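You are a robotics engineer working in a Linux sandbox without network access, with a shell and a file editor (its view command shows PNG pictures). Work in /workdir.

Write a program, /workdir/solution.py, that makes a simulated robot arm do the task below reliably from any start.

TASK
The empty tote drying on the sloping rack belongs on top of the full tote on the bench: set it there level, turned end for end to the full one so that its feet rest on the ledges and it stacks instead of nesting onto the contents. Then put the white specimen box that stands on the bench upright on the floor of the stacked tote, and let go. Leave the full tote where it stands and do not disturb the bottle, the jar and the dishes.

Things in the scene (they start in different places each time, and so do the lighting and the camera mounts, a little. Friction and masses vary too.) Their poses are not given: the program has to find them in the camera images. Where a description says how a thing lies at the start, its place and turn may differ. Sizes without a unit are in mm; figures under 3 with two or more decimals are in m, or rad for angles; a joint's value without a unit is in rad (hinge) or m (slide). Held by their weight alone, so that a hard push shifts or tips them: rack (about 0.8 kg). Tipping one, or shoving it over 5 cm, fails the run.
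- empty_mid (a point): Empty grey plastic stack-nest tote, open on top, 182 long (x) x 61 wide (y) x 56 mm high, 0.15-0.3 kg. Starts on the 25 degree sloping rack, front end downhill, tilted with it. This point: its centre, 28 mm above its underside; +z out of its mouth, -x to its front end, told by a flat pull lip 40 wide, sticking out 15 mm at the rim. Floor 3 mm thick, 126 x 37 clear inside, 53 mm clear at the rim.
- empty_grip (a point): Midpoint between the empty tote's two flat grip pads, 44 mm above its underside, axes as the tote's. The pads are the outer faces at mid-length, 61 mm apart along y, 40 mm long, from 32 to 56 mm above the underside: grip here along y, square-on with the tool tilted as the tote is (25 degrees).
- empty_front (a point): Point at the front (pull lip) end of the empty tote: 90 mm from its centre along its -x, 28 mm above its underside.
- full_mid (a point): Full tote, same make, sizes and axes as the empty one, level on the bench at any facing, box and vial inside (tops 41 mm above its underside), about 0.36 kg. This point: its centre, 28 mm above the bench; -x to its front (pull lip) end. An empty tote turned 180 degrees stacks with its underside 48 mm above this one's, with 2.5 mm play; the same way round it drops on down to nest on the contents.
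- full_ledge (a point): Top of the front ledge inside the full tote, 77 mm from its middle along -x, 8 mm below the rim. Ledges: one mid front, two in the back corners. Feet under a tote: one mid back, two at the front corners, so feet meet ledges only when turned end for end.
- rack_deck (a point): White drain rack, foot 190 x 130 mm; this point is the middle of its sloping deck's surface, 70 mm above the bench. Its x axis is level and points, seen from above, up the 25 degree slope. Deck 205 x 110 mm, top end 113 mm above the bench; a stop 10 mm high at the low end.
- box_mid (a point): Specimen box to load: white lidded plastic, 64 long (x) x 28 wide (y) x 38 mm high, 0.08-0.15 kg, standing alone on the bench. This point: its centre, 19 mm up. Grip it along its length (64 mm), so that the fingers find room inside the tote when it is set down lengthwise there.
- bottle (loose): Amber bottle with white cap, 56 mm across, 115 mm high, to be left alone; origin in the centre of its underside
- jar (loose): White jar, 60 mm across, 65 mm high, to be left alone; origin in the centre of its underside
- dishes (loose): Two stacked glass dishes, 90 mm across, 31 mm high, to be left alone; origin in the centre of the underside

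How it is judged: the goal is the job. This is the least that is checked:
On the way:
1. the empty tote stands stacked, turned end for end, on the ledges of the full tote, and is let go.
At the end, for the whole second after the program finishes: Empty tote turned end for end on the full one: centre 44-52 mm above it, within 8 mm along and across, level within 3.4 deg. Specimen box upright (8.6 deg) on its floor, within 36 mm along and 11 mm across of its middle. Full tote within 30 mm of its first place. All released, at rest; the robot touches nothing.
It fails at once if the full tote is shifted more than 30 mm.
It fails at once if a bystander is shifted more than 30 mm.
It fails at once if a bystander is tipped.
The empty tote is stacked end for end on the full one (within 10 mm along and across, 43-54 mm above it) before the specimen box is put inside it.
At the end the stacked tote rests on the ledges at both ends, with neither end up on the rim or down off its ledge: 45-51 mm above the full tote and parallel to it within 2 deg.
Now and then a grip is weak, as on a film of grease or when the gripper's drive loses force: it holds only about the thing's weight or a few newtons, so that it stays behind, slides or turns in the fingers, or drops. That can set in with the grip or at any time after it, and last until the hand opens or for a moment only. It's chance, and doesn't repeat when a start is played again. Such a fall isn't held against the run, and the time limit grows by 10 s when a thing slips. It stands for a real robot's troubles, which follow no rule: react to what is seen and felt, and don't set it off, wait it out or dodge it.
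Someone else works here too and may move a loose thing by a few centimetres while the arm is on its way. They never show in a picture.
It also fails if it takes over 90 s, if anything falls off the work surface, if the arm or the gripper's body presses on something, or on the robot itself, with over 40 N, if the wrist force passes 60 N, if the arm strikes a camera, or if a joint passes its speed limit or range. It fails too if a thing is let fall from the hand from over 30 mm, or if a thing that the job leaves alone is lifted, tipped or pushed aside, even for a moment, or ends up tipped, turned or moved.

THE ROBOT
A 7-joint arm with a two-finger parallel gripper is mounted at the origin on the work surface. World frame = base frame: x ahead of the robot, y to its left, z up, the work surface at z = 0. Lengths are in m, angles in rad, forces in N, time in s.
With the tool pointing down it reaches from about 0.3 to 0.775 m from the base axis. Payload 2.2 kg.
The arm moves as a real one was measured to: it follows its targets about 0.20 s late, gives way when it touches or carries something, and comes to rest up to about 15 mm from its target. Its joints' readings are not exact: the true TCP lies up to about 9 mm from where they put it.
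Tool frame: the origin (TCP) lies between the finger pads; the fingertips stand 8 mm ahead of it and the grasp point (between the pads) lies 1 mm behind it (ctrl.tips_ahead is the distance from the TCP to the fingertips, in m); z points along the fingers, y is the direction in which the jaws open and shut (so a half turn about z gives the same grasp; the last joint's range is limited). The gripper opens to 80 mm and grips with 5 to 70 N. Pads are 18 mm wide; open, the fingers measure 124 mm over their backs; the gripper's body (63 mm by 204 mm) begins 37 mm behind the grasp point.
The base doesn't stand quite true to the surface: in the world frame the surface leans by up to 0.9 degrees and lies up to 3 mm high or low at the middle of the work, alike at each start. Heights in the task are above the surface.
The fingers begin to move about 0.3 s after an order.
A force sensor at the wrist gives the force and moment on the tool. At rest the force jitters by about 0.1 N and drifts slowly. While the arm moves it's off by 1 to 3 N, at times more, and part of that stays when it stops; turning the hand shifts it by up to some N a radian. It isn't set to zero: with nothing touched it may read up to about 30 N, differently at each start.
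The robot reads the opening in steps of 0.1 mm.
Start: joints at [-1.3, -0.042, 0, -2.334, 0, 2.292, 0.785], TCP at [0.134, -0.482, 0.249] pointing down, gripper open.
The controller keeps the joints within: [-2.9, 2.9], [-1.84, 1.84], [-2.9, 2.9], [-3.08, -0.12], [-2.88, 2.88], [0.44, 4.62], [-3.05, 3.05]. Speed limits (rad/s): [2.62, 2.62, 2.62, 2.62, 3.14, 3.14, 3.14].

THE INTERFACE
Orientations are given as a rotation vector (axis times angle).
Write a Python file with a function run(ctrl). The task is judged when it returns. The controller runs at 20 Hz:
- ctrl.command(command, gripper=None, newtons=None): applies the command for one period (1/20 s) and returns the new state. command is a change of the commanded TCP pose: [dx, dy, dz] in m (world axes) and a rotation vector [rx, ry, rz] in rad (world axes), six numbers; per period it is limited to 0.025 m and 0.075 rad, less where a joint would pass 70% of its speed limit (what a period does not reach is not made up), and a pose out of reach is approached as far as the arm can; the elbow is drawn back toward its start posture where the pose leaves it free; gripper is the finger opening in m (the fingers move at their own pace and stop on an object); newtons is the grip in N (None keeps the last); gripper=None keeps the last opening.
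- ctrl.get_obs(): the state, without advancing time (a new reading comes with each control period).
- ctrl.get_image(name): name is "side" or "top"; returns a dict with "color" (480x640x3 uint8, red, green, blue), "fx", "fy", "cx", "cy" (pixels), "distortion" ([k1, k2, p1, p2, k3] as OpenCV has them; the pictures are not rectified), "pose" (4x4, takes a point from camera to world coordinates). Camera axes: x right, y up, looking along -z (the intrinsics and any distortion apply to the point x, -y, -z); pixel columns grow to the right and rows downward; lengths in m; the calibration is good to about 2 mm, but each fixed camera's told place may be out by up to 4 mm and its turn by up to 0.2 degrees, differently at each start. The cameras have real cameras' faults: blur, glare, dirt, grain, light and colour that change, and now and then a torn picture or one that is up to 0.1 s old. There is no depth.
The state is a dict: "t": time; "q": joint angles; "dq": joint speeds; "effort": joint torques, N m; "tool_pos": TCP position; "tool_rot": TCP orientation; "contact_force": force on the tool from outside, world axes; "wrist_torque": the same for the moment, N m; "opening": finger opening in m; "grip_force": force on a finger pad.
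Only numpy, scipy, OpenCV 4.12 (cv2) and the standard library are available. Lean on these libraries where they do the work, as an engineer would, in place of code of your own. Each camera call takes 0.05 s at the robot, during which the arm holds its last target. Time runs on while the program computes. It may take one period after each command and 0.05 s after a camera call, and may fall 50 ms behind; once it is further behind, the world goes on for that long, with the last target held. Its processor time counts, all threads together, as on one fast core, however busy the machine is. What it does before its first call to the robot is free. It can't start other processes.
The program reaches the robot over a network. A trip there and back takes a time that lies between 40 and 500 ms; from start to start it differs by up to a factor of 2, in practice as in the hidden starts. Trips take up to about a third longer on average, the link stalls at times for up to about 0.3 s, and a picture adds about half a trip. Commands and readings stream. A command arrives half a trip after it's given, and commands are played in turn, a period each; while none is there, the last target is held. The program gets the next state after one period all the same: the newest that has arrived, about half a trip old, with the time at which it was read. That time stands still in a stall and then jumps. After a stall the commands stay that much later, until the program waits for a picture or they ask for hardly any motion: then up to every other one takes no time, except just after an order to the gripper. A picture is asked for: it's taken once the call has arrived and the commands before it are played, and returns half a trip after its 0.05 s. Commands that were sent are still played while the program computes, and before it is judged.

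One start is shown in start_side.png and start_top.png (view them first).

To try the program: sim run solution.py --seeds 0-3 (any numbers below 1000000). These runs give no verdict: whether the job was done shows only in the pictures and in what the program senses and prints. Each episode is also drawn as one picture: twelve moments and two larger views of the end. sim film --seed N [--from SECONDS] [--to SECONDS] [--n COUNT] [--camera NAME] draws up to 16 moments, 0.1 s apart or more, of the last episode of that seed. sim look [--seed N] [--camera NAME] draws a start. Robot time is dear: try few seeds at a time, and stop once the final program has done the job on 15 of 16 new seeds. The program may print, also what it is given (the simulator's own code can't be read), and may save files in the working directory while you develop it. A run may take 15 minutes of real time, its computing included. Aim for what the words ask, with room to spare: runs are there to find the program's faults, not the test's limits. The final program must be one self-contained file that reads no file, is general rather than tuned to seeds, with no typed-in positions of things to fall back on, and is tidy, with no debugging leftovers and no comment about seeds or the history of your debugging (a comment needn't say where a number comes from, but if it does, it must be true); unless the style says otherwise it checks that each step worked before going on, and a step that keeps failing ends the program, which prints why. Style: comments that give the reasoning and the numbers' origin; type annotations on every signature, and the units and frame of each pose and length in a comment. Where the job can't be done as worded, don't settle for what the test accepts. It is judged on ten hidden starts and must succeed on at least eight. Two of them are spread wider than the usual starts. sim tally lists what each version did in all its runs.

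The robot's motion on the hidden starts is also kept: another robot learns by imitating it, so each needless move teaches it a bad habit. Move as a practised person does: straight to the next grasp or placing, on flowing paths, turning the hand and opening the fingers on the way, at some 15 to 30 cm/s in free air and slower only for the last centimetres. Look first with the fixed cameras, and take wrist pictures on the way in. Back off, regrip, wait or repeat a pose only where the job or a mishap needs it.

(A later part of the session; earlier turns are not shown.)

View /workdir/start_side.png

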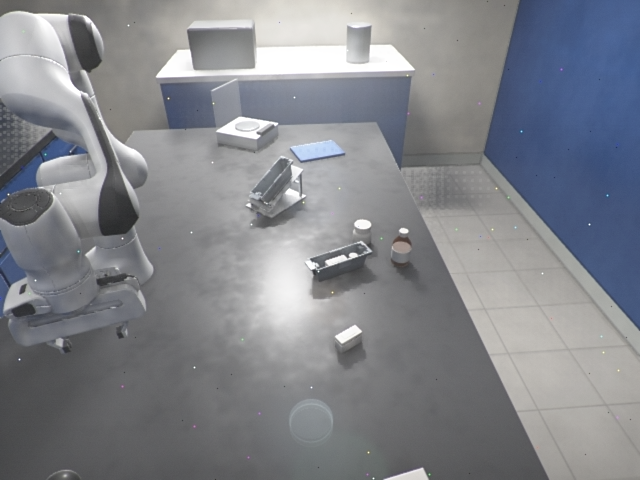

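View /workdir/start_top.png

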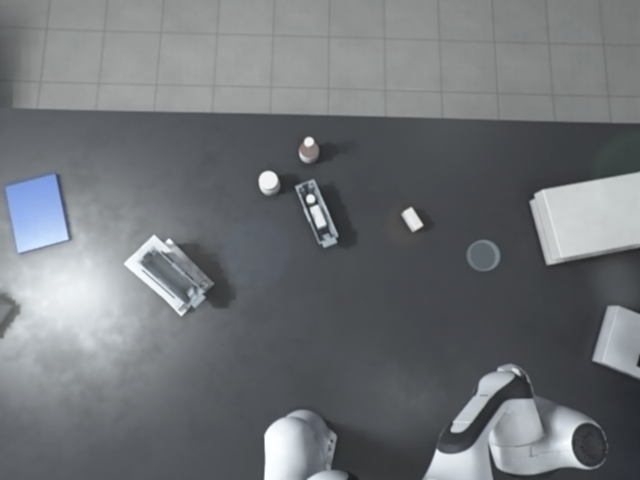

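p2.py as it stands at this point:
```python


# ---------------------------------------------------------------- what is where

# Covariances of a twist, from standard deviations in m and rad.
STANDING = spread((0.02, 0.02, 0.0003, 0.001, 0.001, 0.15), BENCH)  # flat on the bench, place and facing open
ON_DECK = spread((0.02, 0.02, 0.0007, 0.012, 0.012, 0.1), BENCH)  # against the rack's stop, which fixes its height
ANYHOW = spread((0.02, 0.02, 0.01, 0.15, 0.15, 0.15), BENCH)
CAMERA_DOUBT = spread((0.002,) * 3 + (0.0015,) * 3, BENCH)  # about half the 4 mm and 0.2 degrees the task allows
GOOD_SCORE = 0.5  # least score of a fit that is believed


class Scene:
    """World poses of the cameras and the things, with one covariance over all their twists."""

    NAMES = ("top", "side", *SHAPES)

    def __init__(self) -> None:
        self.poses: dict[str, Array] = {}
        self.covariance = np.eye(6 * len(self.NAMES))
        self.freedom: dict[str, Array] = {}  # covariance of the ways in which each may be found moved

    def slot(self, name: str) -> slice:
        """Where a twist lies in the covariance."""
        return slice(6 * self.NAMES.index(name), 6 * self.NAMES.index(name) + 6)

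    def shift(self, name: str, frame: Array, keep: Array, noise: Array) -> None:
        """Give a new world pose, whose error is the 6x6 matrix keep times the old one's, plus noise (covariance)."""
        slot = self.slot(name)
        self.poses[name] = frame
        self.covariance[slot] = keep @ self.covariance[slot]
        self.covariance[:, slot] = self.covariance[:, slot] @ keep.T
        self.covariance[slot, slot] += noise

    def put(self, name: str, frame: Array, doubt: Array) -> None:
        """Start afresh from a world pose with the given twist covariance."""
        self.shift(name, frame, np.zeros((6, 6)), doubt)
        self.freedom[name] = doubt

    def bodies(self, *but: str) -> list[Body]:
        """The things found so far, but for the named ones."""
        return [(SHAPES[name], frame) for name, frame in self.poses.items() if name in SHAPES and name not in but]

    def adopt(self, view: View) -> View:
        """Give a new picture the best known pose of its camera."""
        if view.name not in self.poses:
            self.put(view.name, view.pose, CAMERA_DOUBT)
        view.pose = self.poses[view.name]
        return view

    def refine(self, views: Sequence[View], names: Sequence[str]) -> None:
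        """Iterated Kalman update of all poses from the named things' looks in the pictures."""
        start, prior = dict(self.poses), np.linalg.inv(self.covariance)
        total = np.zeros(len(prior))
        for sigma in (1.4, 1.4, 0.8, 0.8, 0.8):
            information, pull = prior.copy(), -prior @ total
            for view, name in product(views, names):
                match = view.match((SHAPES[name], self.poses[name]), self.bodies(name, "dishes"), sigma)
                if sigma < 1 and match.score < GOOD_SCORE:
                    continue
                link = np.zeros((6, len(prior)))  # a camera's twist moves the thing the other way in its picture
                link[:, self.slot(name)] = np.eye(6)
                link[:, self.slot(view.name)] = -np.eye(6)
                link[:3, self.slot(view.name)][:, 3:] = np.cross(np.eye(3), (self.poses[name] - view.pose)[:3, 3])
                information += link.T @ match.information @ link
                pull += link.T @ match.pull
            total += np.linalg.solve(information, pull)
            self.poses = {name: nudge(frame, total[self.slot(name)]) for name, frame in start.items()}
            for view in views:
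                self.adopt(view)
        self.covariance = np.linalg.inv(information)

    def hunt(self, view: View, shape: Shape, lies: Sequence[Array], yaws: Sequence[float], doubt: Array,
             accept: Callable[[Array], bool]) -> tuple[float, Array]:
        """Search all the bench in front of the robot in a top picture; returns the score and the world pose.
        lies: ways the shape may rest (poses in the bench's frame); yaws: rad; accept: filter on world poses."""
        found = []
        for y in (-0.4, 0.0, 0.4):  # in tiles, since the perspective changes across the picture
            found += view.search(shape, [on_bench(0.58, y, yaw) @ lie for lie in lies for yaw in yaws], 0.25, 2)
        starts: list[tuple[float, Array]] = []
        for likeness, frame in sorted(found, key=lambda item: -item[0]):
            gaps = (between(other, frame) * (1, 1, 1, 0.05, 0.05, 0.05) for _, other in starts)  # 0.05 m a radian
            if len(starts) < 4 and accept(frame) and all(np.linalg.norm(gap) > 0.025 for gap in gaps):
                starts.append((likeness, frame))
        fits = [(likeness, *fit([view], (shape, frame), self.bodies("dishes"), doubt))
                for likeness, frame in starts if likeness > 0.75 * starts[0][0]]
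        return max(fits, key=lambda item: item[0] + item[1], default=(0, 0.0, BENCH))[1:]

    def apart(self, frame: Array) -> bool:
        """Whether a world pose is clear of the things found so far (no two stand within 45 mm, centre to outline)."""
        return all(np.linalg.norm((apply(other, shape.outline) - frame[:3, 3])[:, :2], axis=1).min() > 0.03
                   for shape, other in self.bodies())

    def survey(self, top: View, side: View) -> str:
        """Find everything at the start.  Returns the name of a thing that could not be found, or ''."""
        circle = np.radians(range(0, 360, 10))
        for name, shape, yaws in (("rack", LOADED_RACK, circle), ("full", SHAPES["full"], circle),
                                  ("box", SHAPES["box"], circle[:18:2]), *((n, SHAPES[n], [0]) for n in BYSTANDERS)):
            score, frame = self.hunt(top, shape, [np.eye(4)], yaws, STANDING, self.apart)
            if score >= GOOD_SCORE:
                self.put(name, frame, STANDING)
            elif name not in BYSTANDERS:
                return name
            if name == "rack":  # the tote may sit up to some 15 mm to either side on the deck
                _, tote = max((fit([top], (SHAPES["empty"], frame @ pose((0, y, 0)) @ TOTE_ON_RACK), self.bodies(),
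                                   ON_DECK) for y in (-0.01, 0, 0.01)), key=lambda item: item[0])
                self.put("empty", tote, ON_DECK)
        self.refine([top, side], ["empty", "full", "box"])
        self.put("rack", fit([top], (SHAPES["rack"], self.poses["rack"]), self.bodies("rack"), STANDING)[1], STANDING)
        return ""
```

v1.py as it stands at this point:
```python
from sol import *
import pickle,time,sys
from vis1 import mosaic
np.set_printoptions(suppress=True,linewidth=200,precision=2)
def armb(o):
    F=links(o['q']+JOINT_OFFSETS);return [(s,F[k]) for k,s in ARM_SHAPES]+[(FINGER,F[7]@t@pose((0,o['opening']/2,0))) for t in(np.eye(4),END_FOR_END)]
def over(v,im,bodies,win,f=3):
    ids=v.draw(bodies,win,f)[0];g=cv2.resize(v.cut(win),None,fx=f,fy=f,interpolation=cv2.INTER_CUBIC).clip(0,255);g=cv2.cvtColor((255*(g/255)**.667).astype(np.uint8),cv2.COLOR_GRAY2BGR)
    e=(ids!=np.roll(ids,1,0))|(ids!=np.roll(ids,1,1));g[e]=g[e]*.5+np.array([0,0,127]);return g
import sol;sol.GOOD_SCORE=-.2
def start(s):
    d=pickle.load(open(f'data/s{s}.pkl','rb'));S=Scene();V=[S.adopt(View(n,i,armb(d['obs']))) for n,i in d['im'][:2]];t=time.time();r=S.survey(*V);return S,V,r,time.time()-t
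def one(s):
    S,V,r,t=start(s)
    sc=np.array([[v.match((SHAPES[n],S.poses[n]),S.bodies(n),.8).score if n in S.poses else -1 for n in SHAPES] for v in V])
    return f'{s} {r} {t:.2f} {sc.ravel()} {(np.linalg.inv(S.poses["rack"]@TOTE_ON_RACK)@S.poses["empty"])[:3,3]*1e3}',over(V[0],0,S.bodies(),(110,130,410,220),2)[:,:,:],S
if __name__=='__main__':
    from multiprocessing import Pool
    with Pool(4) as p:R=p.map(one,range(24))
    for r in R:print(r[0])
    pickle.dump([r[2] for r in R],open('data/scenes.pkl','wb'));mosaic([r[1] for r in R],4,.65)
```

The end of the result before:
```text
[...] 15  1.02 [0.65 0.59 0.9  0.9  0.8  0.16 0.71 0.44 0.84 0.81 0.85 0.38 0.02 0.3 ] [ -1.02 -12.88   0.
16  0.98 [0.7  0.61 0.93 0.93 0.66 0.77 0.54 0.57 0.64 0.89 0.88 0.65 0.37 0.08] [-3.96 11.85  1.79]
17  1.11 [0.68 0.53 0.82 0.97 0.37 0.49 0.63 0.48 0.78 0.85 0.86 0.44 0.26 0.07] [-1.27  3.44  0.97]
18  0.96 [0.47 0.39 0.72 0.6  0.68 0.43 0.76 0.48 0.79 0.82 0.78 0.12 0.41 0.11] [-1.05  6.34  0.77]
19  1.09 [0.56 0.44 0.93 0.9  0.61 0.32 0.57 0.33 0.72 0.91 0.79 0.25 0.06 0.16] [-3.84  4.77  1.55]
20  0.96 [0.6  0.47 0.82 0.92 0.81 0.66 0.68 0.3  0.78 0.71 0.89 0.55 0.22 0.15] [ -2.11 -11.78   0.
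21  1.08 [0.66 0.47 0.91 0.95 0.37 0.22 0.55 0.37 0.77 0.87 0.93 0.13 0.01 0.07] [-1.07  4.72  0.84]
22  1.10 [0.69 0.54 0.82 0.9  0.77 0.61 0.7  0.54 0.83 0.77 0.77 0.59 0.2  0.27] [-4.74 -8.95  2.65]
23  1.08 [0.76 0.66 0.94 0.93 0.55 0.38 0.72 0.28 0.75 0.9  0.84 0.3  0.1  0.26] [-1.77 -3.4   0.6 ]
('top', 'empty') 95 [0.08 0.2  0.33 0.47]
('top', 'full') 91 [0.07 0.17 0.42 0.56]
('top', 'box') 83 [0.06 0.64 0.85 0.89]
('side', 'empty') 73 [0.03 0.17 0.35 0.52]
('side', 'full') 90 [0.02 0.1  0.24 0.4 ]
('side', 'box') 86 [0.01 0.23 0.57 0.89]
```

```bash
cd /workdir; export OPENBLAS_NUM_THREADS=1; cat > p2.py <<'E'


# ---------------------------------------------------------------- what is where

# Covariances of a twist, from standard deviations in m and rad.
STANDING = spread((0.02, 0.02, 0.0003, 0.001, 0.001, 0.15), BENCH)  # level, place and facing open
ON_DECK = spread((0.02, 0.02, 0.0007, 0.012, 0.012, 0.1), BENCH)  # against the rack's stop, which fixes its height
ANYHOW = spread((0.02, 0.02, 0.01, 0.15, 0.15, 0.15), BENCH)
CAMERA_DOUBT = spread((0.002,) * 3 + (0.0015,) * 3, BENCH)  # about half the 4 mm and 0.2 degrees the task allows
# True fits of the totes and the box scored 0.4 to 0.95 in the start pictures, fits that missed mostly under 0.35.
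GOOD_SCORE = 0.35
CIRCLE = np.radians(range(0, 360, 10))


def distance(one: Array, other: Array) -> float:
    """How far two world poses differ (m), counting a turn by what it moves at 60 mm."""
    return float(np.linalg.norm(between(one, other) * (1, 1, 1, 0.06, 0.06, 0.06)))


class Scene:
    """World poses of the cameras and the things, with one covariance over all their twists."""

    NAMES = ("top", "side", *SHAPES)

    def __init__(self) -> None:
        self.poses: dict[str, Array] = {}
        self.covariance = np.eye(6 * len(self.NAMES))
        self.freedom: dict[str, Array] = {}  # twist covariance of the ways in which each may be found moved

    def slot(self, name: str) -> slice:
        """Where a twist lies in the covariance."""
        return slice(6 * self.NAMES.index(name), 6 * self.NAMES.index(name) + 6)

    def shift(self, name: str, frame: Array, keep: Array, noise: Array) -> None:
        """Give a new world pose, whose error is the 6x6 matrix keep times the old one's, plus noise (covariance)."""
        slot = self.slot(name)
        self.poses[name] = frame
        self.covariance[slot] = keep @ self.covariance[slot]
        self.covariance[:, slot] = self.covariance[:, slot] @ keep.T
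        self.covariance[slot, slot] += noise

    def put(self, name: str, frame: Array, doubt: Array) -> None:
        """Start afresh from a world pose with the given twist covariance."""
        self.shift(name, frame, np.zeros((6, 6)), doubt)
        self.freedom[name] = doubt

    def body(self, name: str) -> Body:
        """A thing's shape and world pose."""
        return SHAPES[name], self.poses[name]

    def bodies(self, *but: str) -> list[Body]:
        """The things found so far, but for the named ones."""
        return [self.body(name) for name in self.poses if name in SHAPES and name not in but]

    def around(self, name: str) -> list[Body]:
        """What to draw round a thing: the others, but not the dishes, which are glass."""
        return self.bodies(name, "dishes")

    def adopt(self, view: View) -> View:
        """Give a picture the best known pose of its camera."""
        if view.name not in self.poses:
            self.put(view.name, view.pose, CAMERA_DOUBT)
        view.pose = self.poses[view.name]
        return view

    def showing(self, views: Sequence[View], name: str) -> list[View]:
        """The pictures in which a useful part of a thing should be in sight, best first."""
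        shares = [(view.visible(self.body(name), self.around(name)), view) for view in views]
        return [view for share, view in sorted(shares, key=lambda item: -item[0]) if share > 0.25]

    def refine(self, views: Sequence[View], names: Sequence[str]) -> None:
        """Iterated Kalman update of all poses from the named things' looks in the pictures."""
        start, prior = dict(self.poses), np.linalg.inv(self.covariance)
        total = np.zeros(len(prior))
        for sigma in (1.4, 0.8, 0.8, 0.8):
            information, pull = prior.copy(), -prior @ total
            for view, name in product(views, names):
                match = view.match(self.body(name), self.around(name), sigma)
                if match.score < 0.7 * GOOD_SCORE:  # hidden, washed out or torn
                    continue
                link = np.zeros((6, len(prior)))  # a camera's twist moves the thing the other way in its picture
                link[:, self.slot(name)] = np.eye(6)
                link[:, self.slot(view.name)] = -np.eye(6)
                link[:3, self.slot(view.name)][:, 3:] = np.cross(np.eye(3), (self.poses[name] - view.pose)[:3, 3])
                information += link.T @ match.information @ link
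                pull += link.T @ match.pull
            total += np.linalg.solve(information, pull)
            self.poses = {name: nudge(frame, total[self.slot(name)]) for name, frame in start.items()}
            for view in views:
                self.adopt(view)
        self.covariance = np.linalg.inv(information)

    def apart(self, name: str, frame: Array) -> bool:
        """Whether a thing at a world pose would stand beside the others: its middle 25 mm clear of their outlines."""
        return all(np.linalg.norm((apply(other, shape.outline) - frame[:3, 3])[:, :2], axis=1).min() > 0.025
                   for shape, other in self.bodies(name))

    def hunt(self, top: View, name: str, shape: Shape, lies: Sequence[Array], doubt: Array,
             alone: bool) -> tuple[float, Array]:
        """Search the whole reach of the arm in a top picture; returns the score and the world pose.
        lies: the ways the shape may rest, as poses in the bench's frame; alone: it can't be on or in another."""
        found = []
        for y in (-0.4, 0.0, 0.4):  # in tiles, since the perspective changes across the picture
            found += top.search(shape, [on_bench(0.58, y) @ lie for lie in lies], 0.25, 2)
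        starts: list[tuple[float, Array]] = []
        for likeness, frame in sorted(found, key=lambda item: -item[0]):
            if len(starts) == 4 or starts and likeness < 0.75 * starts[0][0]:
                break
            if all(distance(frame, other) > 0.025 for _, other in starts) and (not alone or self.apart(name, frame)):
                starts.append((likeness, frame))
        fits = [(likeness, *fit([top], (shape, frame), self.around(name), doubt)) for likeness, frame in starts]
        return max(fits, key=lambda item: item[0] + item[1], default=(0, 0.0, BENCH))[1:]

    def survey(self, top: View, side: View) -> bool:
        """Find everything at the start; returns whether the rack, the totes and the box were all found."""
        for name, shape, yaws in (("rack", LOADED_RACK, CIRCLE), ("full", SHAPES["full"], CIRCLE),
                                  ("box", SHAPES["box"], CIRCLE[:18:2]), *((n, SHAPES[n], [0]) for n in BYSTANDERS)):
            score, frame = self.hunt(top, name, shape, [pose(turn=(0, 0, yaw)) for yaw in yaws], STANDING, True)
            if score > 0.3 * GOOD_SCORE:  # a low bar: each is known to be there, and glare may wash it out
                self.put(name, frame, STANDING)
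            elif name not in BYSTANDERS:
                return False
            if name == "rack":  # the tote may sit up to some 15 mm to either side on the deck
                fits = [fit([top], (SHAPES["empty"], frame @ pose((0, y, 0)) @ TOTE_ON_RACK), self.bodies(), ON_DECK)
                        for y in (-0.01, 0, 0.01)]
                self.put("empty", max(fits, key=lambda item: item[0])[1], ON_DECK)
        self.refine([top, side], ["empty", "full", "box"])
        self.put("rack", fit([top], self.body("rack"), self.around("rack"), STANDING)[1], STANDING)
        return all(side.match(self.body(name), self.around(name), 0.8).score > GOOD_SCORE for name in ("empty", "full"))

    def follow(self, views: Sequence[View], name: str) -> bool:
        """Look for a resting thing where it was and 70 mm round, in case someone moved it; returns if it was seen."""
        views = self.showing(views, name)
        if not views:
            return False
        (shape, frame), others, freedom = self.body(name), self.around(name), self.freedom[name]
        score, best = fit(views, (shape, frame), others, freedom, (1.4, 1.4, 0.8, 0.8))
        score += 0.05  # of two equal fits, believe that it stayed
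        if name == "box" or score < 0.65 or distance(best, frame) > 0.004:  # a box shifted lengthwise still fits well
            turned = [nudge(frame, np.r_[0, 0, 0, 0, 0, yaw]) for yaw in (0, -0.2, 0.2, -0.4, 0.4)]
            starts = [start for _, start in views[0].search(shape, turned, 0.07, 2)
                      if name != "box" or self.apart(name, start) or not self.apart(name, frame)]
            for start in starts[:3]:
                if distance(start, best) > 0.005:
                    score, best = max((score, best), fit(views, (shape, start), others, freedom), key=lambda f: f[0])
        if score > GOOD_SCORE and distance(best, frame) > 0.004:
            self.put(name, best, freedom)
        return score > GOOD_SCORE

    def follow_held(self, views: Sequence[View], name: str, tool: Array) -> bool:
        """See if a held thing slid or turned between the pads; returns whether it was seen.  tool: TCP world pose."""
        views = self.showing(views, name)
        if not views:
            return False
        (shape, frame), others = self.body(name), self.around(name)
        slack = spread((0.005, 0.0005, 0.008, 0.004, 0.15, 0.004), tool)  # the pads fix y and the turns about x and z
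        score, best = fit(views, (shape, frame), others, slack, (2, 1.4, 0.8, 0.8))
        if score < 0.6 or distance(best, frame) > 0.004:
            # It can sink 20 mm before it falls, and turn about 0.6 rad before it meets the gripper's body.
            starts = [tool @ pose((0, 0, sunk), (0, turn, 0)) @ np.linalg.inv(tool) @ frame
                      for sunk in (0, 0.008, 0.016) for turn in np.linspace(-0.6, 0.6, 9)]
            starts.sort(key=lambda start: -views[0].match((shape, start), others, 2).score)
            score, best = max((score + 0.05, best), *(fit(views, (shape, start), others, slack) for start in starts[:3]),
                              key=lambda item: item[0])
        if score > GOOD_SCORE and distance(best, frame) > 0.0035:
            self.shift(name, best, np.eye(6), slack)
        return score > GOOD_SCORE

    def recover(self, top: View, side: View, name: str) -> bool:
        """Find a thing that fell, however it lies and on whatever; returns whether it was found."""
        shape, others = SHAPES[name], self.around(name)
        rolls = [(0, 0, 0), (np.pi / 2, 0, 0)] + {"box": [(0, np.pi / 2, 0)], "empty": [(np.pi, 0, 0)]}[name]
        lies = [pose(turn=(0, 0, yaw)) @ pose(turn=roll) for roll in rolls for yaw in CIRCLE[:18 if name == "box" else 36]]
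        lies = [pose((0, 0, -apply(lie, shape.corners)[:, 2].min())) @ lie for lie in lies]
        starts = [self.hunt(top, name, shape, lies, STANDING, alone)[1] for alone in (True, False)]
        # The top camera can't tell how high it lies: slide it along that camera's ray until the side view agrees.
        starts = [pose((top.pose[:3, 3] - start[:3, 3]) * height / top.pose[2, 3]) @ start @ pose(turn=(0, tilt, 0))
                  for start in starts for height in np.arange(0, 0.11, 0.012) for tilt in (0, -0.3, 0.3)]
        starts.sort(key=lambda start: -side.match((shape, start), others, 2).score)
        starts = starts[:5]
        if name == "empty":
            starts += [start for _, start in top.search(shape, [self.poses["rack"] @ TOTE_ON_RACK], 0.05, 2)]
        fits = [fit([top, side], (shape, start), others, ANYHOW, (2, 2, 2, 1.4, 1.4, 1.4, 0.8, 0.8)) for start in starts]
        score, best = max(fits, key=lambda item: item[0])
        if score > GOOD_SCORE:
            self.put(name, best, ANYHOW)
            self.refine([top, side], [name])
        return score > GOOD_SCORE
E
cat > p3.py <<'E'


# ---------------------------------------------------------------- the arm
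# A waypoint is six numbers: the TCP's world position (m), the tool's tilt away from straight down (rotation vector
# about world x and y, rad) and its yaw (rad).  Yaw is not wrapped, so it says which way round the hand turns.

PERIOD = 0.05
SPEED_LIMITS = np.array([2.62] * 4 + [3.14] * 3)  # rad/s
# Fitted to logged torques and resting errors: the arm acts like a spring at the tool (N/m, N m/rad) plus springs at
# the joints (N m/rad), working against dry friction (N m).  Uncorrected, that leaves it some 5 mm short.
TOOL_SPRING = np.diag([400.0] * 3 + [15.0] * 3)
JOINT_SPRING = np.diag([40.0, 30, 50, 25, 35, 25, 10])
FRICTION = np.array([0.9, 1.1, 0.76, 0.95, 1.1, 0.6, 0.4])
ELBOW_PULL = np.array([0, 0, 0.62, 0, 0.45, 0, 0])  # 1/s, fitted: how the controller draws joints 3 and 5 back to 0
SAG = 1.5  # N; the empty hand hangs about 2.5 mm low, as if it carried this
TURN_SPEED = 1.25  # rad/s, under the 1.5 that a command may ask

Leg = tuple[Array, float]  # waypoint, cruising speed (m/s)


def tool_pose(waypoint: Array) -> Array:
    """The TCP's world pose at a waypoint."""
    return pose(waypoint[:3], (*waypoint[3:5], 0)) @ pose(turn=(0, 0, waypoint[5])) @ DOWN


def waypoint_at(tool: Array, near: float) -> Array:
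    """The waypoint of a TCP world pose, with its yaw within half a turn of near (rad)."""
    tilt = np.cross((0, 0, 1), -tool[:3, 2])
    tilt /= np.sinc(np.arccos(np.clip(-tool[2, 2], -1, 1)) / np.pi)
    x, y, _ = pose(turn=-tilt)[:3, :3] @ tool[:3, 0]
    return np.r_[tool[:3, 3], tilt[:2], near + (np.arctan2(y, x) - near + np.pi) % (2 * np.pi) - np.pi]


def backed_off(waypoint: Array, length: float) -> Array:
    """A waypoint drawn back along the tool's axis by a length (m)."""
    return waypoint - np.r_[tool_pose(waypoint)[:3, 2] * length, 0, 0, 0]


def joint_step(q: Array, jac: Array, twist: Array, time: float) -> Array:
    """The joint motion (rad) with which the controller answers a TCP twist over some time (s), at joints q."""
    inverse = np.linalg.pinv(jac)
    return inverse @ twist - (np.eye(7) - inverse @ jac) @ (ELBOW_PULL * q) * time


def wrist_angle(waypoint: Array) -> float:
    """About the angle (rad) of the last joint at a waypoint."""
    azimuth = np.arctan2(waypoint[1], waypoint[0])
    q = np.array([azimuth, 0.2, 0, -2.3, 0, 2.5, np.pi / 4 + azimuth - waypoint[5]])
    for share in (0.3, 0.4, 0.6, 1, 1, 1):
        frames = links(q)
        q = q + joint_step(q, jacobian(frames), share * between(frames[7], tool_pose(waypoint)), 0.3)
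    return q[6]


def turns_to(tool: Array, start: Array) -> list[tuple[float, Array]]:
    """The waypoints that give a TCP world pose, each with a cost (about s) of going there from a waypoint."""
    out = []
    for laps in (-1, 0, 1):
        end = waypoint_at(tool, np.arctan2(tool[1, 3], tool[0, 3]) + np.pi / 4 + 2 * np.pi * laps)
        turn = abs(end[5] - start[5]) / TURN_SPEED
        beyond = max(abs(wrist_angle(end)) - 2.85, 0)  # the joint ends at 3.05
        out.append((max(np.linalg.norm((end - start)[:3]) / 0.3, turn) + 0.3 * turn + 100 * beyond, end))
    return sorted(out, key=lambda item: item[0])


def ramp(time: Array, length: float) -> Array:
    """Distance covered after some time (s) when the speed rises smoothly from 0 to 1 over length (s)."""
    u = np.clip(time / length, 0, 1)
    return length * (u ** 3 - u ** 4 / 2) + np.maximum(time - length, 0)


def blend(start: Array, legs: Sequence[Leg], slow: float) -> Array:
    """Waypoints a period apart along the legs, slowed by a factor.  Each leg speeds up while the last slows down."""
    timed, end_time, last_rise = [], 0.0, 0.0
    for end, speed in legs:
        cruise = max(np.linalg.norm((end - start)[:3]) / speed, np.linalg.norm((end - start)[3:]) / TURN_SPEED)
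        rise = np.clip(cruise, 0.25, 0.6)
        begin = end_time - min(last_rise, rise)
        end_time, last_rise = begin + max(cruise, rise) + rise, rise
        timed.append((start, end, begin, max(cruise, rise), rise))
        start = end
    times = np.arange(1, end_time * slow / PERIOD + 1) * PERIOD / slow
    path = np.tile(timed[0][0], (len(times), 1))
    for start, end, begin, cruise, rise in timed:
        done = (ramp(times - begin, rise) - ramp(times - begin - cruise, rise)) / cruise
        # Bow out round the base: within 0.3 m of it the elbow meets its limit.
        middle = (start[:2] + end[:2]) / 2
        bow = max(min(0.4, np.hypot(*start[:2]), np.hypot(*end[:2])) / np.hypot(*middle) - 1, 0) * middle
        path += np.outer(done, end - start) + np.outer(4 * done * (1 - done), np.r_[bow, 0, 0, 0, 0])
    return path


class Slipped(Exception):
    """The fingers have closed on nothing."""


class Arm:
    """Moves the true TCP along waypoints, making up for friction, load, reading errors and the link's delay."""

    def __init__(self, ctrl: Any) -> None:
        self.ctrl, self.state = ctrl, ctrl.get_obs()
        self.sent = links(self.state["q"])[7]  # the world pose that the controller has been given
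        self.goals = [waypoint_at(self.tool(), self.state["q"][0])] * 40  # waypoints asked for, one a period
        self.sliding = np.zeros(7)  # -1..1, the way each joint should be moving
        self.trim = np.zeros(6)  # learnt twist that takes up the remaining error
        self.error = np.zeros(6)  # twist from the TCP to where it should be by now
        self.calls: list[float] = []  # how long each camera call took, s
        self.opening = 0.08  # ordered, m
        self.load = 0.0  # weight carried, N
        self.width = 0.0  # of the thing held, m

    @property
    def goal(self) -> Array:
        """The waypoint last asked for."""
        return self.goals[-1]

    @property
    def lag(self) -> float:
        """Time (s) from a command until the readings show it: about a camera call, plus the arm's own lag."""
        return float(np.clip(np.median(self.calls[1:] or self.calls), 0.1, 1.0)) + 0.15

    def tool(self) -> Array:
        """The true TCP's world pose at the last reading."""
        return links(self.state["q"] + JOINT_OFFSETS)[7]

    def picture(self, name: str) -> View:
        """Take a picture."""
        before = self.ctrl.get_obs()["t"]
        image = self.ctrl.get_image(name)
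        self.state = self.ctrl.get_obs()
        self.calls.append(self.state["t"] - before)
        self.goals += [self.goal] * round(self.calls[-1] / PERIOD)
        return View(name, image, self.bodies())

    def bodies(self) -> list[Body]:
        """The links and fingers at the last reading."""
        frames, jaw = links(self.state["q"] + JOINT_OFFSETS), pose((0, self.state["opening"] / 2, 0))
        return ([(shape, frames[index]) for index, shape in ARM_SHAPES]
                + [(FINGER, frames[7] @ jaw), (FINGER, frames[7] @ END_FOR_END @ jaw)])

    def step(self, goal: Array, learn: bool = True) -> None:
        """Command a waypoint for one period.  learn must be off in contact, or the trim winds up against it."""
        q, target, tool = self.state["q"], tool_pose(goal), self.tool()
        frames, back = links(q), round(self.lag / PERIOD)
        jac = jacobian(frames)
        self.error = between(tool, tool_pose(self.goals[-back]))
        velocity = (self.goals[3 - back] - self.goals[-3 - back]) / (6 * PERIOD)
        correction = np.zeros(6)
        if learn and np.linalg.norm(velocity[:3]) < 0.1 and np.linalg.norm(velocity[3:]) < 0.15:
            # Error along the path may be mere timing, so only the part across it counts.  Gain: 0.55 over the lag.
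            along = np.r_[velocity[:3] / np.hypot(np.linalg.norm(velocity[:3]), 0.005), 0, 0, 0]
            most = np.repeat((0.005, 0.02), 3)
            correction = np.clip(self.error - along * (along @ self.error), -most, most) * 0.55 / back
            self.trim += correction
        # Lead the target by as much as the springs must stretch to carry the load and keep each joint sliding.
        motion = joint_step(q, jac, between(tool_pose(self.goal), target) + correction, PERIOD)
        self.sliding = np.clip(self.sliding + np.clip(motion / 0.0004, -0.7, 0.7), -1, 1)
        lead = jac @ np.linalg.solve(jac.T @ TOOL_SPRING @ jac + JOINT_SPRING,
                                     FRICTION * self.sliding + jac[2] * (SAG + self.load))
        command = between(self.sent, nudge(target, lead + self.trim + between(tool, frames[7])))
        command /= max(1, np.linalg.norm(command[:3]) / 0.024, np.linalg.norm(command[3:]) / 0.074)
        self.sent = nudge(self.sent, command)
        self.goals.append(goal)
        self.state = self.ctrl.command(command, self.opening, 40)  # 40 N keeps the tote from turning on the pads

    def dropped(self) -> bool:
        """Whether the fingers have closed past the thing they held."""
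        return self.width > 0 and self.state["opening"] < self.width - 0.008

    def run(self, path: Sequence[Array], stop: Callable[[], bool] = bool, learn: bool = True) -> bool:
        """Follow waypoints, one a period; returns False if stop() cut it short."""
        for goal in path:
            if self.dropped():
                stride = self.goal - self.goals[-2]
                for share in (0.8, 0.6, 0.4, 0.2):
                    self.step(self.goal + share * stride)
                raise Slipped
            if stop():
                return False
            self.step(goal, learn)
        return True

    def hold(self, time: float, stop: Callable[[], bool] = bool, learn: bool = True) -> bool:
        """Keep the last waypoint for some time (s); returns False if stop() cut it short."""
        return self.run([self.goal] * round(time / PERIOD), stop, learn)

    def plan(self, *legs: Leg) -> Array:
        """Waypoints along the legs, slow enough that no joint passes 55% of its limit (at 70% commands are lost)."""
        path, q, fastest = blend(self.goal, legs, 1), self.state["q"], 0.0
        for last, goal in zip(path[::2], path[2::2]):
            motion = joint_step(q, jacobian(links(q)), between(tool_pose(last), tool_pose(goal)), 2 * PERIOD)
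            q, fastest = q + motion, max(fastest, np.max(np.abs(motion) / (2 * PERIOD * SPEED_LIMITS)))
        return path if fastest < 0.55 else blend(self.goal, legs, min(fastest / 0.55, 2))

    def travel(self, end: Array, height: float) -> None:
        """Draw back along the tool to a TCP height (m), cross over and come down along the tool to a waypoint."""
        def over(waypoint: Array) -> Array:
            return backed_off(waypoint, max(height - waypoint[2], 0) / -tool_pose(waypoint)[2, 2])

        legs = [(over(self.goal), 0.2), (over(end), 0.3), (end, 0.15)]
        starts = [self.goal] + [waypoint for waypoint, _ in legs]
        legs = [leg for start, leg in zip(starts, legs) if np.abs(leg[0] - start).max() > 1e-4]
        if legs:
            self.run(self.plan(*legs))

    def resync(self) -> None:
        """At rest in free air: if the arm is far from its goal, the controller lost commands; carry on from there."""
        error = between(self.tool(), tool_pose(self.goal))
        if np.linalg.norm(error[:3]) > 0.012 or np.linalg.norm(error[3:]) > 0.05:
            self.hold(self.lag, learn=False)  # it may only be late
            self.sent = nudge(self.sent, between(tool_pose(self.goal), self.tool()))
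            self.goals += [waypoint_at(self.tool(), self.goal[5])] * 40

    def force_guard(self, limit: float) -> Callable[[], bool]:
        """A test for whether the force against the tool's tip has grown by limit (N) from now."""
        rest, axis = self.state["contact_force"], self.tool()[:3, 2]
        return lambda: (rest - self.state["contact_force"]) @ axis > limit
E
cat > p4.py <<'E'


# ---------------------------------------------------------------- grips and clearances

TRIES = 4  # of any one step
WEIGHTS = {"empty": 2.2, "box": 1.1}  # N, the middle of the task's ranges
TRAVEL = 0.17  # TCP height (m) at which the fingers and a held box pass over the bottle (115 mm)
CARRY = 0.185  # the same for the held tote, whose underside hangs 44 mm below the TCP
MARGIN = 0.007  # m kept between the hand and things, for the errors of sight and motion together
SEAT = pose((0, 0, 0.048)) @ END_FOR_END  # the stacked tote in the full one's frame
LEDGE_DEPTH = 0.008  # m below the rim
FLOOR = pose((0, 0, 0.003))  # the loaded box in the stacked tote's frame


class Grip(NamedTuple):
    """A way to hold a thing."""
    tool: Array  # the TCP's pose in the thing's frame
    width: float  # between the pads, m
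    opening: float  # on the way in and out, m


def box_grips(pitches: Sequence[float], across: bool = False) -> list[Grip]:
    """Grips on the box, leaning by each pitch (degrees) about the jaws' axis.  At 28 mm up the pads lie wholly on
    the box, and the gripper's body stays 13 mm above the rim when it stands in the tote."""
    yaw, width, opening = (0, 0.028, 0.05) if across else (np.pi / 2, 0.064, 0.08)
    return [Grip(pose((0, 0, 0.028), (0, 0, yaw)) @ pose(turn=(0, np.radians(pitch), 0)) @ DOWN, width, opening)
            for pitch in pitches]


# Best first.  The leaning grips on the tote serve only where it has fallen close to something.
TOTE_GRIPS = [Grip(pose((0, 0, 0.043), (0, np.radians(pitch), 0)) @ DOWN, 0.061, 0.08) for pitch in (0, 12, -12, 24, -24)]
LOADING_GRIPS = box_grips((0, 8, -8, 15, -15))  # leaning further, the gripper's body would meet the rim
SHIFTING_GRIPS = box_grips((0,)) + box_grips((0, 15, -15, 30, -30), across=True) + box_grips((15, -15, 30, -30))


def outlines(bodies: Sequence[Body]) -> Array:
    """World points (m) along the edges of some bodies."""
    return np.vstack([apply(frame, shape.outline) for shape, frame in bodies])


def gap(frame: Array, half_x: float, half_y: float, ahead: float, points: Array) -> float:
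    """Least distance (m) from world points to a bar along a world pose's z axis, from z = ahead (m) backward."""
    local = apply(np.linalg.inv(frame), points)
    outside = np.c_[np.abs(local[:, :2]) - (half_x, half_y), local[:, 2] - ahead]
    return float((np.linalg.norm(np.maximum(outside, 0), axis=1) + np.minimum(outside.max(1), 0)).min())


def clearance(thing: Array, grip: Grip, points: Array) -> float:
    """Least distance (m) from world points to the open hand, on its way in to a grip on a thing at a world pose."""
    tool, jaw = thing @ grip.tool, grip.opening / 2
    return min(gap(tool, 0.032, 0.102, -0.038, points),  # body
               gap(tool, 0.011, jaw + 0.024, -0.008, points),  # roots of the fingers
               gap(tool, 0.010, jaw + 0.015, 0.008, points))  # their tips


def roomy_grip(thing: Array, grips: Sequence[Grip], points: Array, margin: float) -> Grip | None:
    """The first grip on a thing at a world pose that keeps a margin (m) from the world points."""
    return next((grip for grip in grips if clearance(thing, grip, points) > margin), None)


def plan_shift(box: Array, now: Array, later: Array) -> tuple[Grip, Array] | None:
    """A grip, and the nearest world pose to which the box can be slid so that the loading grip has ample room.
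    now, later: world points (m) of what stands round it now and will when it is loaded."""
    now, later = (points[np.linalg.norm(points - box[:3, 3], axis=1) < 0.3] for points in (now, later))
    now = np.vstack([now, later[:1] - (0, 0, 1)])
    moves = sorted(product(np.arange(-0.12, 0.121, 0.02), np.arange(-0.12, 0.121, 0.02), np.radians(range(-90, 91, 30))),
                   key=lambda move: np.hypot(*move[:2]) + 0.04 * abs(move[2]))
    for margin in (MARGIN, 0.002):
        for grip in (grip for grip in SHIFTING_GRIPS if clearance(box, grip, now) > margin):
            for x, y, yaw in moves:
                way = [nudge(box, np.r_[x, y, 0, 0, 0, yaw] * share) for share in (1, 0.8, 0.6, 0.4, 0.2)]
                if (0.4 < np.hypot(*way[0][:2, 3]) < 0.7 and clearance(way[0], LOADING_GRIPS[0], later) > 3 * MARGIN
                        and all(min(clearance(at, grip, now), gap(at @ DOWN, 0.032, 0.014, 0.02, now)) > margin
                                for at in way)):
                    return grip, way[0]
    return None


# ---------------------------------------------------------------- the job


class Job:
    """The steps of the task, each with its check and its way back."""

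    def __init__(self, ctrl: Any) -> None:
        self.arm, self.scene = Arm(ctrl), Scene()
        self.held = ""  # name of the thing in the hand
        self.carried_from = np.eye(4)  # TCP world pose to which the held thing's pose belongs

    def say(self, text: str) -> None:
        """Report progress."""
        print(f"{self.arm.state['t']:5.1f} s  {text}")

    def look(self, *cameras: str) -> list[View]:
        """Take pictures with the arm at rest, and bring the held thing's pose up to date."""
        views = [self.scene.adopt(self.arm.picture(name)) for name in cameras]
        self.carry()
        return views

    def carry(self) -> None:
        """Move the held thing's pose along with the hand."""
        if self.held:
            motion = self.arm.tool() @ np.linalg.inv(self.carried_from)
            # The calibrated joint readings still leave about 0.5 mm and 3 mrad.
            self.scene.shift(self.held, motion @ self.scene.poses[self.held], block_diag(*[motion[:3, :3]] * 2),
                             spread((0.0005,) * 3 + (0.003,) * 3, BENCH))
            self.carried_from = self.arm.tool()

    def hand_for(self, target: Array) -> Array:
        """The TCP world pose that brings the held thing to a world pose."""
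        return target @ np.linalg.inv(self.scene.poses[self.held]) @ self.carried_from

    def check_on(self, name: str, views: list[View]) -> bool:
        """Update a resting thing from the pictures, adding the top camera's if need be; returns if it was seen."""
        if not self.scene.follow(views, name):
            views += self.look("side" if len(views) > 1 else "top")
            if not self.scene.follow(views[-2:], name):
                return False
        self.scene.refine(views[-2:], [name])
        return True

    def find_again(self, name: str) -> None:
        """Let go, swing the arm clear of both cameras' view of a lost thing, and search for it."""
        self.say(f"looking for the {name} again")
        self.held, self.arm.width, self.arm.load, self.arm.opening = "", 0.0, 0.0, 0.08
        x, y, _, _, _, yaw = self.arm.goal
        for swing in (0.55, 0.9, -0.7):  # rad about the base; to the left the arm stands behind the thing
            azimuth = np.clip(np.arctan2(y, x) + swing, -1.2, 1.3)
            aside = np.r_[0.45 * np.cos(azimuth), 0.45 * np.sin(azimuth), 0.25, 0, 0, yaw - np.arctan2(y, x) + azimuth]
            self.arm.travel(aside, 0.22)
            views = self.look("top", "side")
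            if self.scene.recover(*views, name):
                if name == "empty":  # it may have fallen on the full one
                    self.check_on("full", views)
                return
        raise Failure(f"the {name} is nowhere to be seen")

    def pick(self, name: str, choose: Callable[[], tuple[Grip, Sequence[Array]]], hover: float,
             check: Callable[[list[View]], bool] = bool) -> bool:
        """Go to a thing, look once more from hover (m) above, and grip it; returns whether it is held.
        choose gives the grip and the world poses at which the thing may then be set down; check may veto."""
        grip, targets = choose()
        options = []  # either way round is the same grip: take the one that turns the wrist least, there and on
        for tool in (grip.tool, grip.tool @ END_FOR_END):
            for cost, there in turns_to(self.scene.poses[name] @ tool, self.arm.goal)[:2]:
                options.append((cost + min(turns_to(target @ tool, there)[0][0] for target in targets), tool, there))
        _, tool, there = min(options, key=lambda option: option[0])
        self.arm.opening = grip.opening
        self.arm.travel(backed_off(there, hover), max(TRAVEL, backed_off(there, hover + 0.03)[2]))
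        views = self.look("side")
        if not check(views):
            return False
        if not self.check_on(name, views) and self.scene.showing(views, name):
            self.find_again(name)
            return False
        if clearance(self.scene.poses[name], grip, outlines(self.scene.bodies(name))) < 0 and choose()[0] is not grip:
            return False
        self.arm.resync()

        there = waypoint_at(self.scene.poses[name] @ tool, there[5])
        legs = [(backed_off(there, 0.028), 0.15), (there, 0.06)]  # the fingertips pass its top 20 mm from the end
        if np.linalg.norm((backed_off(there, hover) - self.arm.goal)[:3]) > 0.008:
            legs.insert(0, (backed_off(there, hover), 0.15))
        if not self.arm.run(self.arm.plan(*legs), self.arm.force_guard(8)):
            self.say(f"the fingers met something on the way to the {name}")
            self.find_again(name)
            return False
        self.arm.opening = 0.0
        self.arm.hold(self.arm.lag + 1.5, lambda: self.arm.state["grip_force"] > 2, learn=False)
        self.arm.hold(0.1, learn=False)
        if abs(self.arm.state["opening"] - grip.width) > 0.004:
            self.say(f"missed the {name}: the fingers stopped {self.arm.state['opening'] * 1000:.0f} mm apart")
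            self.open(0.08)
            self.find_again(name)
            return False

        # Closing centres the thing between the pads and squares it to them; its other three freedoms stay as seen.
        now = self.arm.tool()
        axes = block_diag(now[:3, :3], now[:3, :3])
        keep = axes @ np.diag((1, 0, 1, 0, 1, 0)) @ axes.T
        ideal = now @ np.linalg.inv(tool)
        self.scene.shift(name, nudge(ideal, keep @ between(ideal, self.scene.poses[name])), keep,
                         spread((0.0007, 0.0004, 0.0007, 0.003, 0.008, 0.003), now))
        self.held, self.carried_from, self.arm.width, self.arm.load = name, now, grip.width, WEIGHTS[name]
        return True

    def open(self, opening: float) -> None:
        """Open the fingers (m), and wait until they are seen to move."""
        shut, self.arm.width, self.arm.opening = self.arm.state["opening"], 0.0, opening
        if self.arm.hold(self.arm.lag + 1.5, lambda: self.arm.state["opening"] > min(shut + 0.002, opening - 0.002), False):
            raise Failure("the fingers don't open")

    def set_down(self, there: Array, early: float) -> bool:
        """Lower the held thing to a waypoint's height, or to a firm touch at most early (m) above; returns if it rests."""
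        pressed = self.arm.force_guard(7)

        def down() -> bool:
            return self.arm.tool()[2, 3] < there[2] + 0.0015 or pressed()

        past = there - (0, 0, 0.004, 0, 0, 0)  # the soft arm turns 4 mm into under 3 N
        above = np.r_[there[:2], min(there[2] + 0.015, self.arm.goal[2]), there[3:]]
        legs = [(np.r_[there[:2], self.arm.goal[2] - 0.005, there[3:]], 0.1), (above, 0.12), (past, 0.04)]
        if self.arm.run(self.arm.plan(*legs[int(np.linalg.norm((there - self.arm.goal)[:2]) < 0.005):]), down):
            self.arm.hold(self.arm.lag + 0.2, down, learn=False)
        return self.arm.tool()[2, 3] < there[2] + early

    def release(self, target: Array, opening: float) -> None:
        """Let go of the held thing, which rests level at about a world pose, opening the fingers to opening (m)."""
        self.carry()
        name, self.held, self.arm.load = self.held, "", 0.0
        twist = between(target, self.scene.poses[name]) * (1, 1, 0, 0, 0, 1)
        self.scene.put(name, nudge(target, twist), spread((0.002, 0.002, 0.001, 0.005, 0.005, 0.02), BENCH))
        self.scene.freedom[name] = STANDING
        self.open(opening)

    def start(self) -> None:
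        """Find everything before moving."""
        for _ in range(TRIES):
            self.scene = Scene()
            if self.scene.survey(*self.look("top", "side")):
                return
        raise Failure("the rack, the totes and the box can't all be made out")

    def seat(self) -> Array:
        """World pose of the empty tote when it is stacked."""
        return self.scene.poses["full"] @ SEAT

    def round_box(self) -> Array:
        """World points (m) of what stands round the box once the totes are stacked."""
        return outlines(self.scene.bodies("box", "empty") + [(SHAPES["empty"], self.seat())])

    def free_box(self, margin: float) -> None:
        """If the 204 mm hand can't take the box lengthwise with a margin (m) beside the stack, shift the box first."""
        def choose() -> tuple[Grip, Sequence[Array]]:
            plan = plan_shift(self.scene.poses["box"], outlines(self.scene.bodies("box")), self.round_box())
            if plan is None:
                raise Failure("the box stands too close to other things for the hand to take it")
            return plan[0], [plan[1]]

        for _ in range(TRIES):
            if roomy_grip(self.scene.poses["box"], LOADING_GRIPS, self.round_box(), margin):
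                return
            self.say("no room for the hand at the box: shifting it")
            grip, (target,) = choose()
            try:
                if self.pick("box", choose, 0.095):
                    there, lift = waypoint_at(self.hand_for(target), self.arm.goal[5]), np.r_[0, 0, 0.02, 0, 0, 0]
                    self.arm.run(self.arm.plan((self.arm.goal + lift, 0.1), (there + lift, 0.15)))
                    self.set_down(there, 0.025)
                    self.release(target, grip.opening)
            except Slipped:
                self.find_again("box")
        raise Failure("the box can't be brought clear of the other things")

    def insert(self) -> bool:
        """Lower the held tote onto the ledges; returns whether it went in."""
        arm = self.arm
        there = waypoint_at(self.hand_for(self.seat()), arm.goal[5])
        up = np.r_[0, 0, 1.0, 0, 0, 0]

        def inside() -> bool:
            return arm.tool()[2, 3] < there[2] + 0.003

        legs = [(there + up * (LEDGE_DEPTH + 0.02), 0.08), (there - up * 0.004, 0.035)]
        path = arm.plan(*legs)
        above = path[:, 2] > there[2] + LEDGE_DEPTH + 0.004
        arm.run(path[above])
        if np.linalg.norm(arm.error[:2]) > 0.0012:  # half the play; the rest is for the error of sight
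            arm.hold(2.0, lambda: np.linalg.norm(arm.error[:2]) < 0.0008)
        arm.run(path[~above], learn=False)
        if not arm.hold(arm.lag + 0.4, inside, learn=False):
            return True

        # It stands on the rim.  Ease to a light touch and circle outward; turns 3.5 mm apart can't miss the 5 mm gap.
        self.say("the tote stands on the rim: feeling for the ledges")
        angles = np.sqrt(np.linspace(0, 1, 130)) * 5 * np.pi
        path = there + np.outer(0.0035 * angles / (2 * np.pi) * np.exp(1j * angles), (1, -1j, 0, 0, 0, 0)).real
        if arm.run(path, inside, learn=False):
            return False
        arm.run(arm.plan((np.r_[arm.tool()[:2, 3], there[2] - 0.003, there[3:]], 0.05)), learn=False)
        return True

    def stack(self) -> None:
        """Take the empty tote from wherever it is and set it on the ledges."""
        def choose() -> tuple[Grip, Sequence[Array]]:
            tote, points = self.scene.poses["empty"], outlines(self.scene.bodies("empty"))
            if tote[2, 2] < 0.7:
                raise Failure("the empty tote has fallen over, so its grip pads can't be reached")
            grip = roomy_grip(tote, TOTE_GRIPS, points, MARGIN) or roomy_grip(tote, TOTE_GRIPS, points, -0.003)
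            if grip is None:
                raise Failure("the empty tote lies too close to other things for the hand to take it")
            return grip, [self.seat()]

        for _ in range(TRIES):
            try:
                if not self.pick("empty", choose, 0.06):
                    continue
                # The top camera won't see it again under the wrist: tie that camera to the hand now.
                self.scene.refine(self.look("top"), ["empty"])
                for _ in range(TRIES):
                    # Look from 35 mm above the rim, where a tote that has sagged in the fingers still clears it.
                    over = pose((0, 0, LEDGE_DEPTH + 0.035)) @ self.seat()
                    self.arm.travel(turns_to(self.hand_for(over), self.arm.goal)[0][1],
                                    CARRY if distance(self.scene.poses["empty"], over) > 0.08 else over[2, 3] + 0.043)
                    self.arm.hold(0.15)
                    views = self.look("top", "side")
                    self.arm.resync()
                    seen = self.scene.follow_held(views, "empty", self.carried_from)
                    if not self.scene.follow(views, "full") or not seen:
                        self.say("poor view of the totes")
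                    self.scene.refine(views, ["empty", "full"])
                    if distance(self.scene.poses["empty"], pose((0, 0, LEDGE_DEPTH + 0.035)) @ self.seat()) > 0.015:
                        self.say("a tote has moved: lining up again")
                    elif self.insert():
                        self.release(self.seat(), 0.08)
                        self.say("tote set down")
                        return
                    self.carry()
                raise Failure("the empty tote won't go onto the ledges")
            except Slipped:
                self.say("the tote slipped from the fingers")
                self.find_again("empty")
        raise Failure("the empty tote can't be held")

    def stacked(self, views: list[View]) -> bool:
        """Whether the pictures show the empty tote with all its corners down on the ledges."""
        scene = self.scene
        scene.shift("empty", scene.poses["empty"], np.eye(6), spread((0.001, 0.001, 0.004, 0.03, 0.03, 0.01), BENCH))
        scene.refine(views, ["empty", "full"])
        corners = block((-0.08, 0.08), (-0.02, 0.02), (0, 0))
        offsets = apply(np.linalg.inv(self.seat()) @ scene.poses["empty"], corners) - corners
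        return np.abs(offsets[:, 2]).max() < 0.6 * LEDGE_DEPTH and np.abs(offsets[:, :2]).max() < 0.008

    def places(self) -> list[Array]:
        """World poses of the box on the stacked tote's floor, either way round."""
        return [self.scene.poses["empty"] @ FLOOR, self.scene.poses["empty"] @ FLOOR @ END_FOR_END]

    def loaded(self) -> bool:
        """Whether the box, as last seen, stands upright near the middle of the stacked tote's floor."""
        box = np.linalg.inv(self.places()[0]) @ self.scene.poses["box"]
        return bool((np.abs(box[:3, 3]) < (0.03, 0.008, 0.006)).all() and box[2, 2] > np.cos(0.15))

    def load(self) -> bool:
        """Put the box into the stacked tote; returns False if the tote turns out not to be stacked."""
        sound = True

        def check(views: list[View]) -> bool:
            nonlocal sound
            sound = self.stacked(views) or self.stacked(self.look("top", "side"))
            return sound

        def choose() -> tuple[Grip, Sequence[Array]]:
            box, points = self.scene.poses["box"], self.round_box()
            return roomy_grip(box, LOADING_GRIPS, points, MARGIN) or LOADING_GRIPS[0], self.places()

        for _ in range(TRIES):
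            try:
                if self.scene.poses["box"][2, 2] < 0.9:
                    raise Failure("the box has fallen over")
                if self.scene.apart("box", self.scene.poses["box"]):
                    self.free_box(MARGIN)
                if not self.pick("box", choose, 0.095, check):
                    if not sound:
                        return False
                    continue
                _, there, side = min(((*turns_to(self.hand_for(place), self.arm.goal)[0], side)
                                      for side, place in enumerate(self.places())), key=lambda option: option[0])
                for _ in range(TRIES):
                    self.arm.travel(there + (0, 0, 0.085, 0, 0, 0), TRAVEL)  # the box's underside 32 mm above the rim
                    self.arm.hold(0.1)
                    views = self.look("side")
                    self.arm.resync()
                    self.check_on("empty", views)
                    there = waypoint_at(self.hand_for(self.places()[side]), there[5])
                    if self.set_down(there, 0.025):  # it may have sunk up to 20 mm in the fingers
                        break
                    self.say("the box met the rim")
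                else:
                    raise Failure("the box won't go into the tote")
                self.release(self.places()[side], 0.076)
                self.arm.travel(self.arm.goal + (0, 0, 0.14, 0, 0, 0), 0.0)  # high enough to see in under the hand
                self.scene.freedom["box"] = spread((0.01, 0.004, 0.002, 0.1, 0.05, 0.05), self.scene.poses["box"])
                if not (self.check_on("box", self.look("side")) and self.loaded()):
                    self.find_again("box")
            except Slipped:
                self.say("the box slipped from the fingers")
                self.find_again("box")
            if self.loaded():
                return True
        raise Failure("the box can't be put into the tote")

    def run(self) -> None:
        """Do the whole job."""
        self.start()
        self.free_box(MARGIN + 0.002)  # now, while only the low full tote stands beside it
        for _ in range(TRIES):
            self.stack()
            if self.load():
                self.say("done: the totes are stacked and the box stands inside")
                return
            self.say("the tote is not down on the ledges")
            self.find_again("empty")
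        raise Failure("the empty tote won't stay on the ledges")


def run(ctrl: Any) -> None:
    """Entry point."""
    try:
        Job(ctrl).run()
    except Failure as failure:
        print(f"Giving up: {failure}.")
E
cat > dbg.py <<'E'


import pickle as _pk, time as _tm
_LOG=dict(pics=[],steps=[],ev=[]);_J=[None]
np.set_printoptions(suppress=True,linewidth=200,precision=1)
def _wrap(cls,n,post):
    f=getattr(cls,n)
    def g(self,*a,**k):
        pre=dict(self.poses) if cls is Scene else None
        r=f(self,*a,**k);post(self,a,r,pre);return r
    setattr(cls,n,g)
def _sc(self,views,n): return ' '.join('%s %.2f/%d'%(v.name,*v.match(self.body(n),self.around(n),.8)[2:]) for v in views)
def _p(self,a,r,pre): print('      %.1f follow'%_J[0].arm.state['t'],a[1],r,_sc(self,a[0],a[1]),between(pre[a[1]],self.poses[a[1]])*1e3)
_wrap(Scene,'follow',_p);_wrap(Scene,'follow_held',_p)
def _r(self,a,r,pre):
    if len(_LOG['pics'])>2:print('      refine',[v.name for v in a[0]],*[f'{n} {between(pre[n],self.poses[n])*1e3}' for n in a[1]])
    _LOG['ev'].append((len(_LOG['pics']),dict(self.poses)))
_wrap(Scene,'refine',_r)
_wrap(Arm,'step',lambda s,a,r,p:_LOG['steps'].append((a[0],s.trim.copy(),s.state)))
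_op=Arm.picture
def _pic(self,n):
    c=self.ctrl
    class W:
        get_obs=staticmethod(c.get_obs)
        def get_image(s,n):
            im=c.get_image(n);_LOG['pics'].append((n,im,c.get_obs()));return im
    self.ctrl=W()
    try:return _op(self,n)
    finally:self.ctrl=c
Arm.picture=_pic
def _i(self,a,r,p):
    print('      %.1f insert'%self.arm.state['t'],r,between(self.hand_for(self.seat()),self.arm.tool())*1e3,self.arm.state['contact_force'],'lag %.2f'%self.arm.lag,self.arm.trim*1e3)
_wrap(Job,'insert',_i)
_wrap(Job,'stacked',lambda s,a,r,p:print('      stacked',r,between(np.eye(4),np.linalg.inv(s.seat())@s.scene.poses['empty'])*1e3,_sc(s.scene,a[0],'empty')))
_wrap(Job,'set_down',lambda s,a,r,p:print('      %.1f set_down'%s.arm.state['t'],r,(s.arm.tool()[:3,3]-a[0][:3])*1e3))
_wrap(Job,'pick',lambda s,a,r,p:print('      %.1f pick'%s.arm.state['t'],a[0],r,between(tool_pose(s.arm.goal),s.arm.tool())*1e3,s.arm.state['opening'],s.arm.state['q']))
def run(ctrl):
    j=_J[0]=Job(ctrl)
    try:j.run()
    except Failure as f:print('Giving up',f)
    finally:_pk.dump(_LOG,open('/workdir/data/last.pkl','wb'))
E
cat > go.sh <<'E'
#!/bin/bash
cd /workdir; cat p1.py p2.py p3.py p4.py > sol.py; cat sol.py dbg.py $INJ > dev.py
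for s in "$@"; do sim run dev.py --seeds $s | grep -v '^1 run'; mv data/last.pkl data/r$s.pkl; done
E
chmod +x go.sh; cat p1.py p2.py p3.py p4.py > sol.py; python3 v1.py | cut -c1-30 | tr '\n' ' '; cat > v4.py <<'E'
from v1 import *
Ss=pickle.load(open('data/scenes.pkl','rb'))
for s,S in enumerate(Ss):
    later=outlines(S.bodies('box','empty')+[(SHAPES['empty'],S.poses['full']@SEAT)]);b=S.poses['box']
    c=np.array([clearance(b,g,later) for g in LOADING_GRIPS])*1e3;t=time.time();r=''
    if c.max()<9:
        p=plan_shift(b,outlines(S.bodies('box')),later);r=p and ([g is p[0] for g in SHIFTING_GRIPS].index(True),between(b,p[1])*1e3,time.time()-t)
    print(s,c,r,round(clearance(S.poses['empty'],TOTE_GRIPS[0],outlines(S.bodies('empty')))*1e3))
E
python3 v4.py
```

```text
0 True 1.14 [0.73 0.63 0.82 0. 1 True 1.04 [0.75 0.57 0.86 0. 2 True 1.02 [0.68 0.51 0.9  0. 3 True 1.05 [0.75 0.73 0.87 0. 4 True 0.99 [0.73 0.82 0.92 0. 5 True 1.04 [0.59 0.6  0.77 0. 6 True 1.17 [0.5  0.78 0.8  0. 7 True 1.14 [0.69 0.6  0.87 0. 8 True 1.20 [0.69 0.54 0.91 0. 9 True 1.08 [0.24 0.53 0.75 0. 10 True 0.95 [0.61 0.55 0.87 0 11 True 0.97 [0.47 0.65 0.85 0 12 True 0.96 [0.53 0.46 0.88 0 13 True 1.12 [0.52 0.56 0.91 0 14 True 1.02 [0.7  0.67 0.9  0 15 True 1.05 [0.65 0.59 0.9  0 16 True 1.02 [0.72 0.61 0.93 0 17 True 1.00 [0.69 0.55 0.83 0 18 True 1.03 [0.43 0.39 0.72 0 19 True 0.97 [0.58 0.46 0.93 0 20 True 1.11 [0.61 0.47 0.83 0 21 True 1.05 [0.66 0.49 0.89 0 22 True 1.12 [0.68 0.55 0.82 0 23 True 0.94 [0.77 0.66 0.94 0 0 [47.4  50.56 43.87 53.31 40.44]  35
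1 [139.1  126.88 145.41 113.64 151.02]  36
2 [47.89 37.1  55.1  26.16 60.82]  34
3 [108.04 105.   111.19 102.46 113.89]  34
4 [-5.33 -5.33 -5.33 -2.57 -5.33] (0, array([  0., -40.,   0.,   0.,   0.,   0.]), 0.019656658172607422) 35
5 [96.57 96.18 97.06 95.67 97.57]  35
6 [130.05 135.9  124.71 141.4  117.9 ]  34
7 [12.96 23.11  1.94 29.29 -8.25]  35
8 [22.91 16.48 29.76  6.51 35.82]  35
9 [108.71 104.66 113.26 101.63 117.54]  36
10 [31.47 22.25 38.04 12.28 41.71]  34
11 [105.26  95.78 110.87  86.66 115.76]  36
12 [39.49 33.62 46.01 24.3  51.98]  36
13 [136.32 142.82 130.29 148.76 125.39]  36
14 [111.38 116.88 106.48 122.05 101.04]  37
15 [68.73 67.5  70.78 67.46 71.99]  35
16 [36.27 41.1  30.93 45.25 26.15]  37
17 [38.06 26.81 45.92 16.03 51.89]  35
18 [126.65 132.77 121.04 138.49 113.58]  36
19 [129.9  126.64 133.69 123.88 137.36]  36
20 [117.85 117.03 118.78 116.12 120.07]  36
21 [65.42 65.1  65.37 64.9  65.41]  35
22 [-30.21 -31.99 -29.18 -31.96 -21.37] (1, array([  20. ,   20. ,    0. ,    0. ,   -0. , 1047.2]), 0.11348223686218262) 38
23 [100.83  94.49 107.53  89.43 113.56]  34
```

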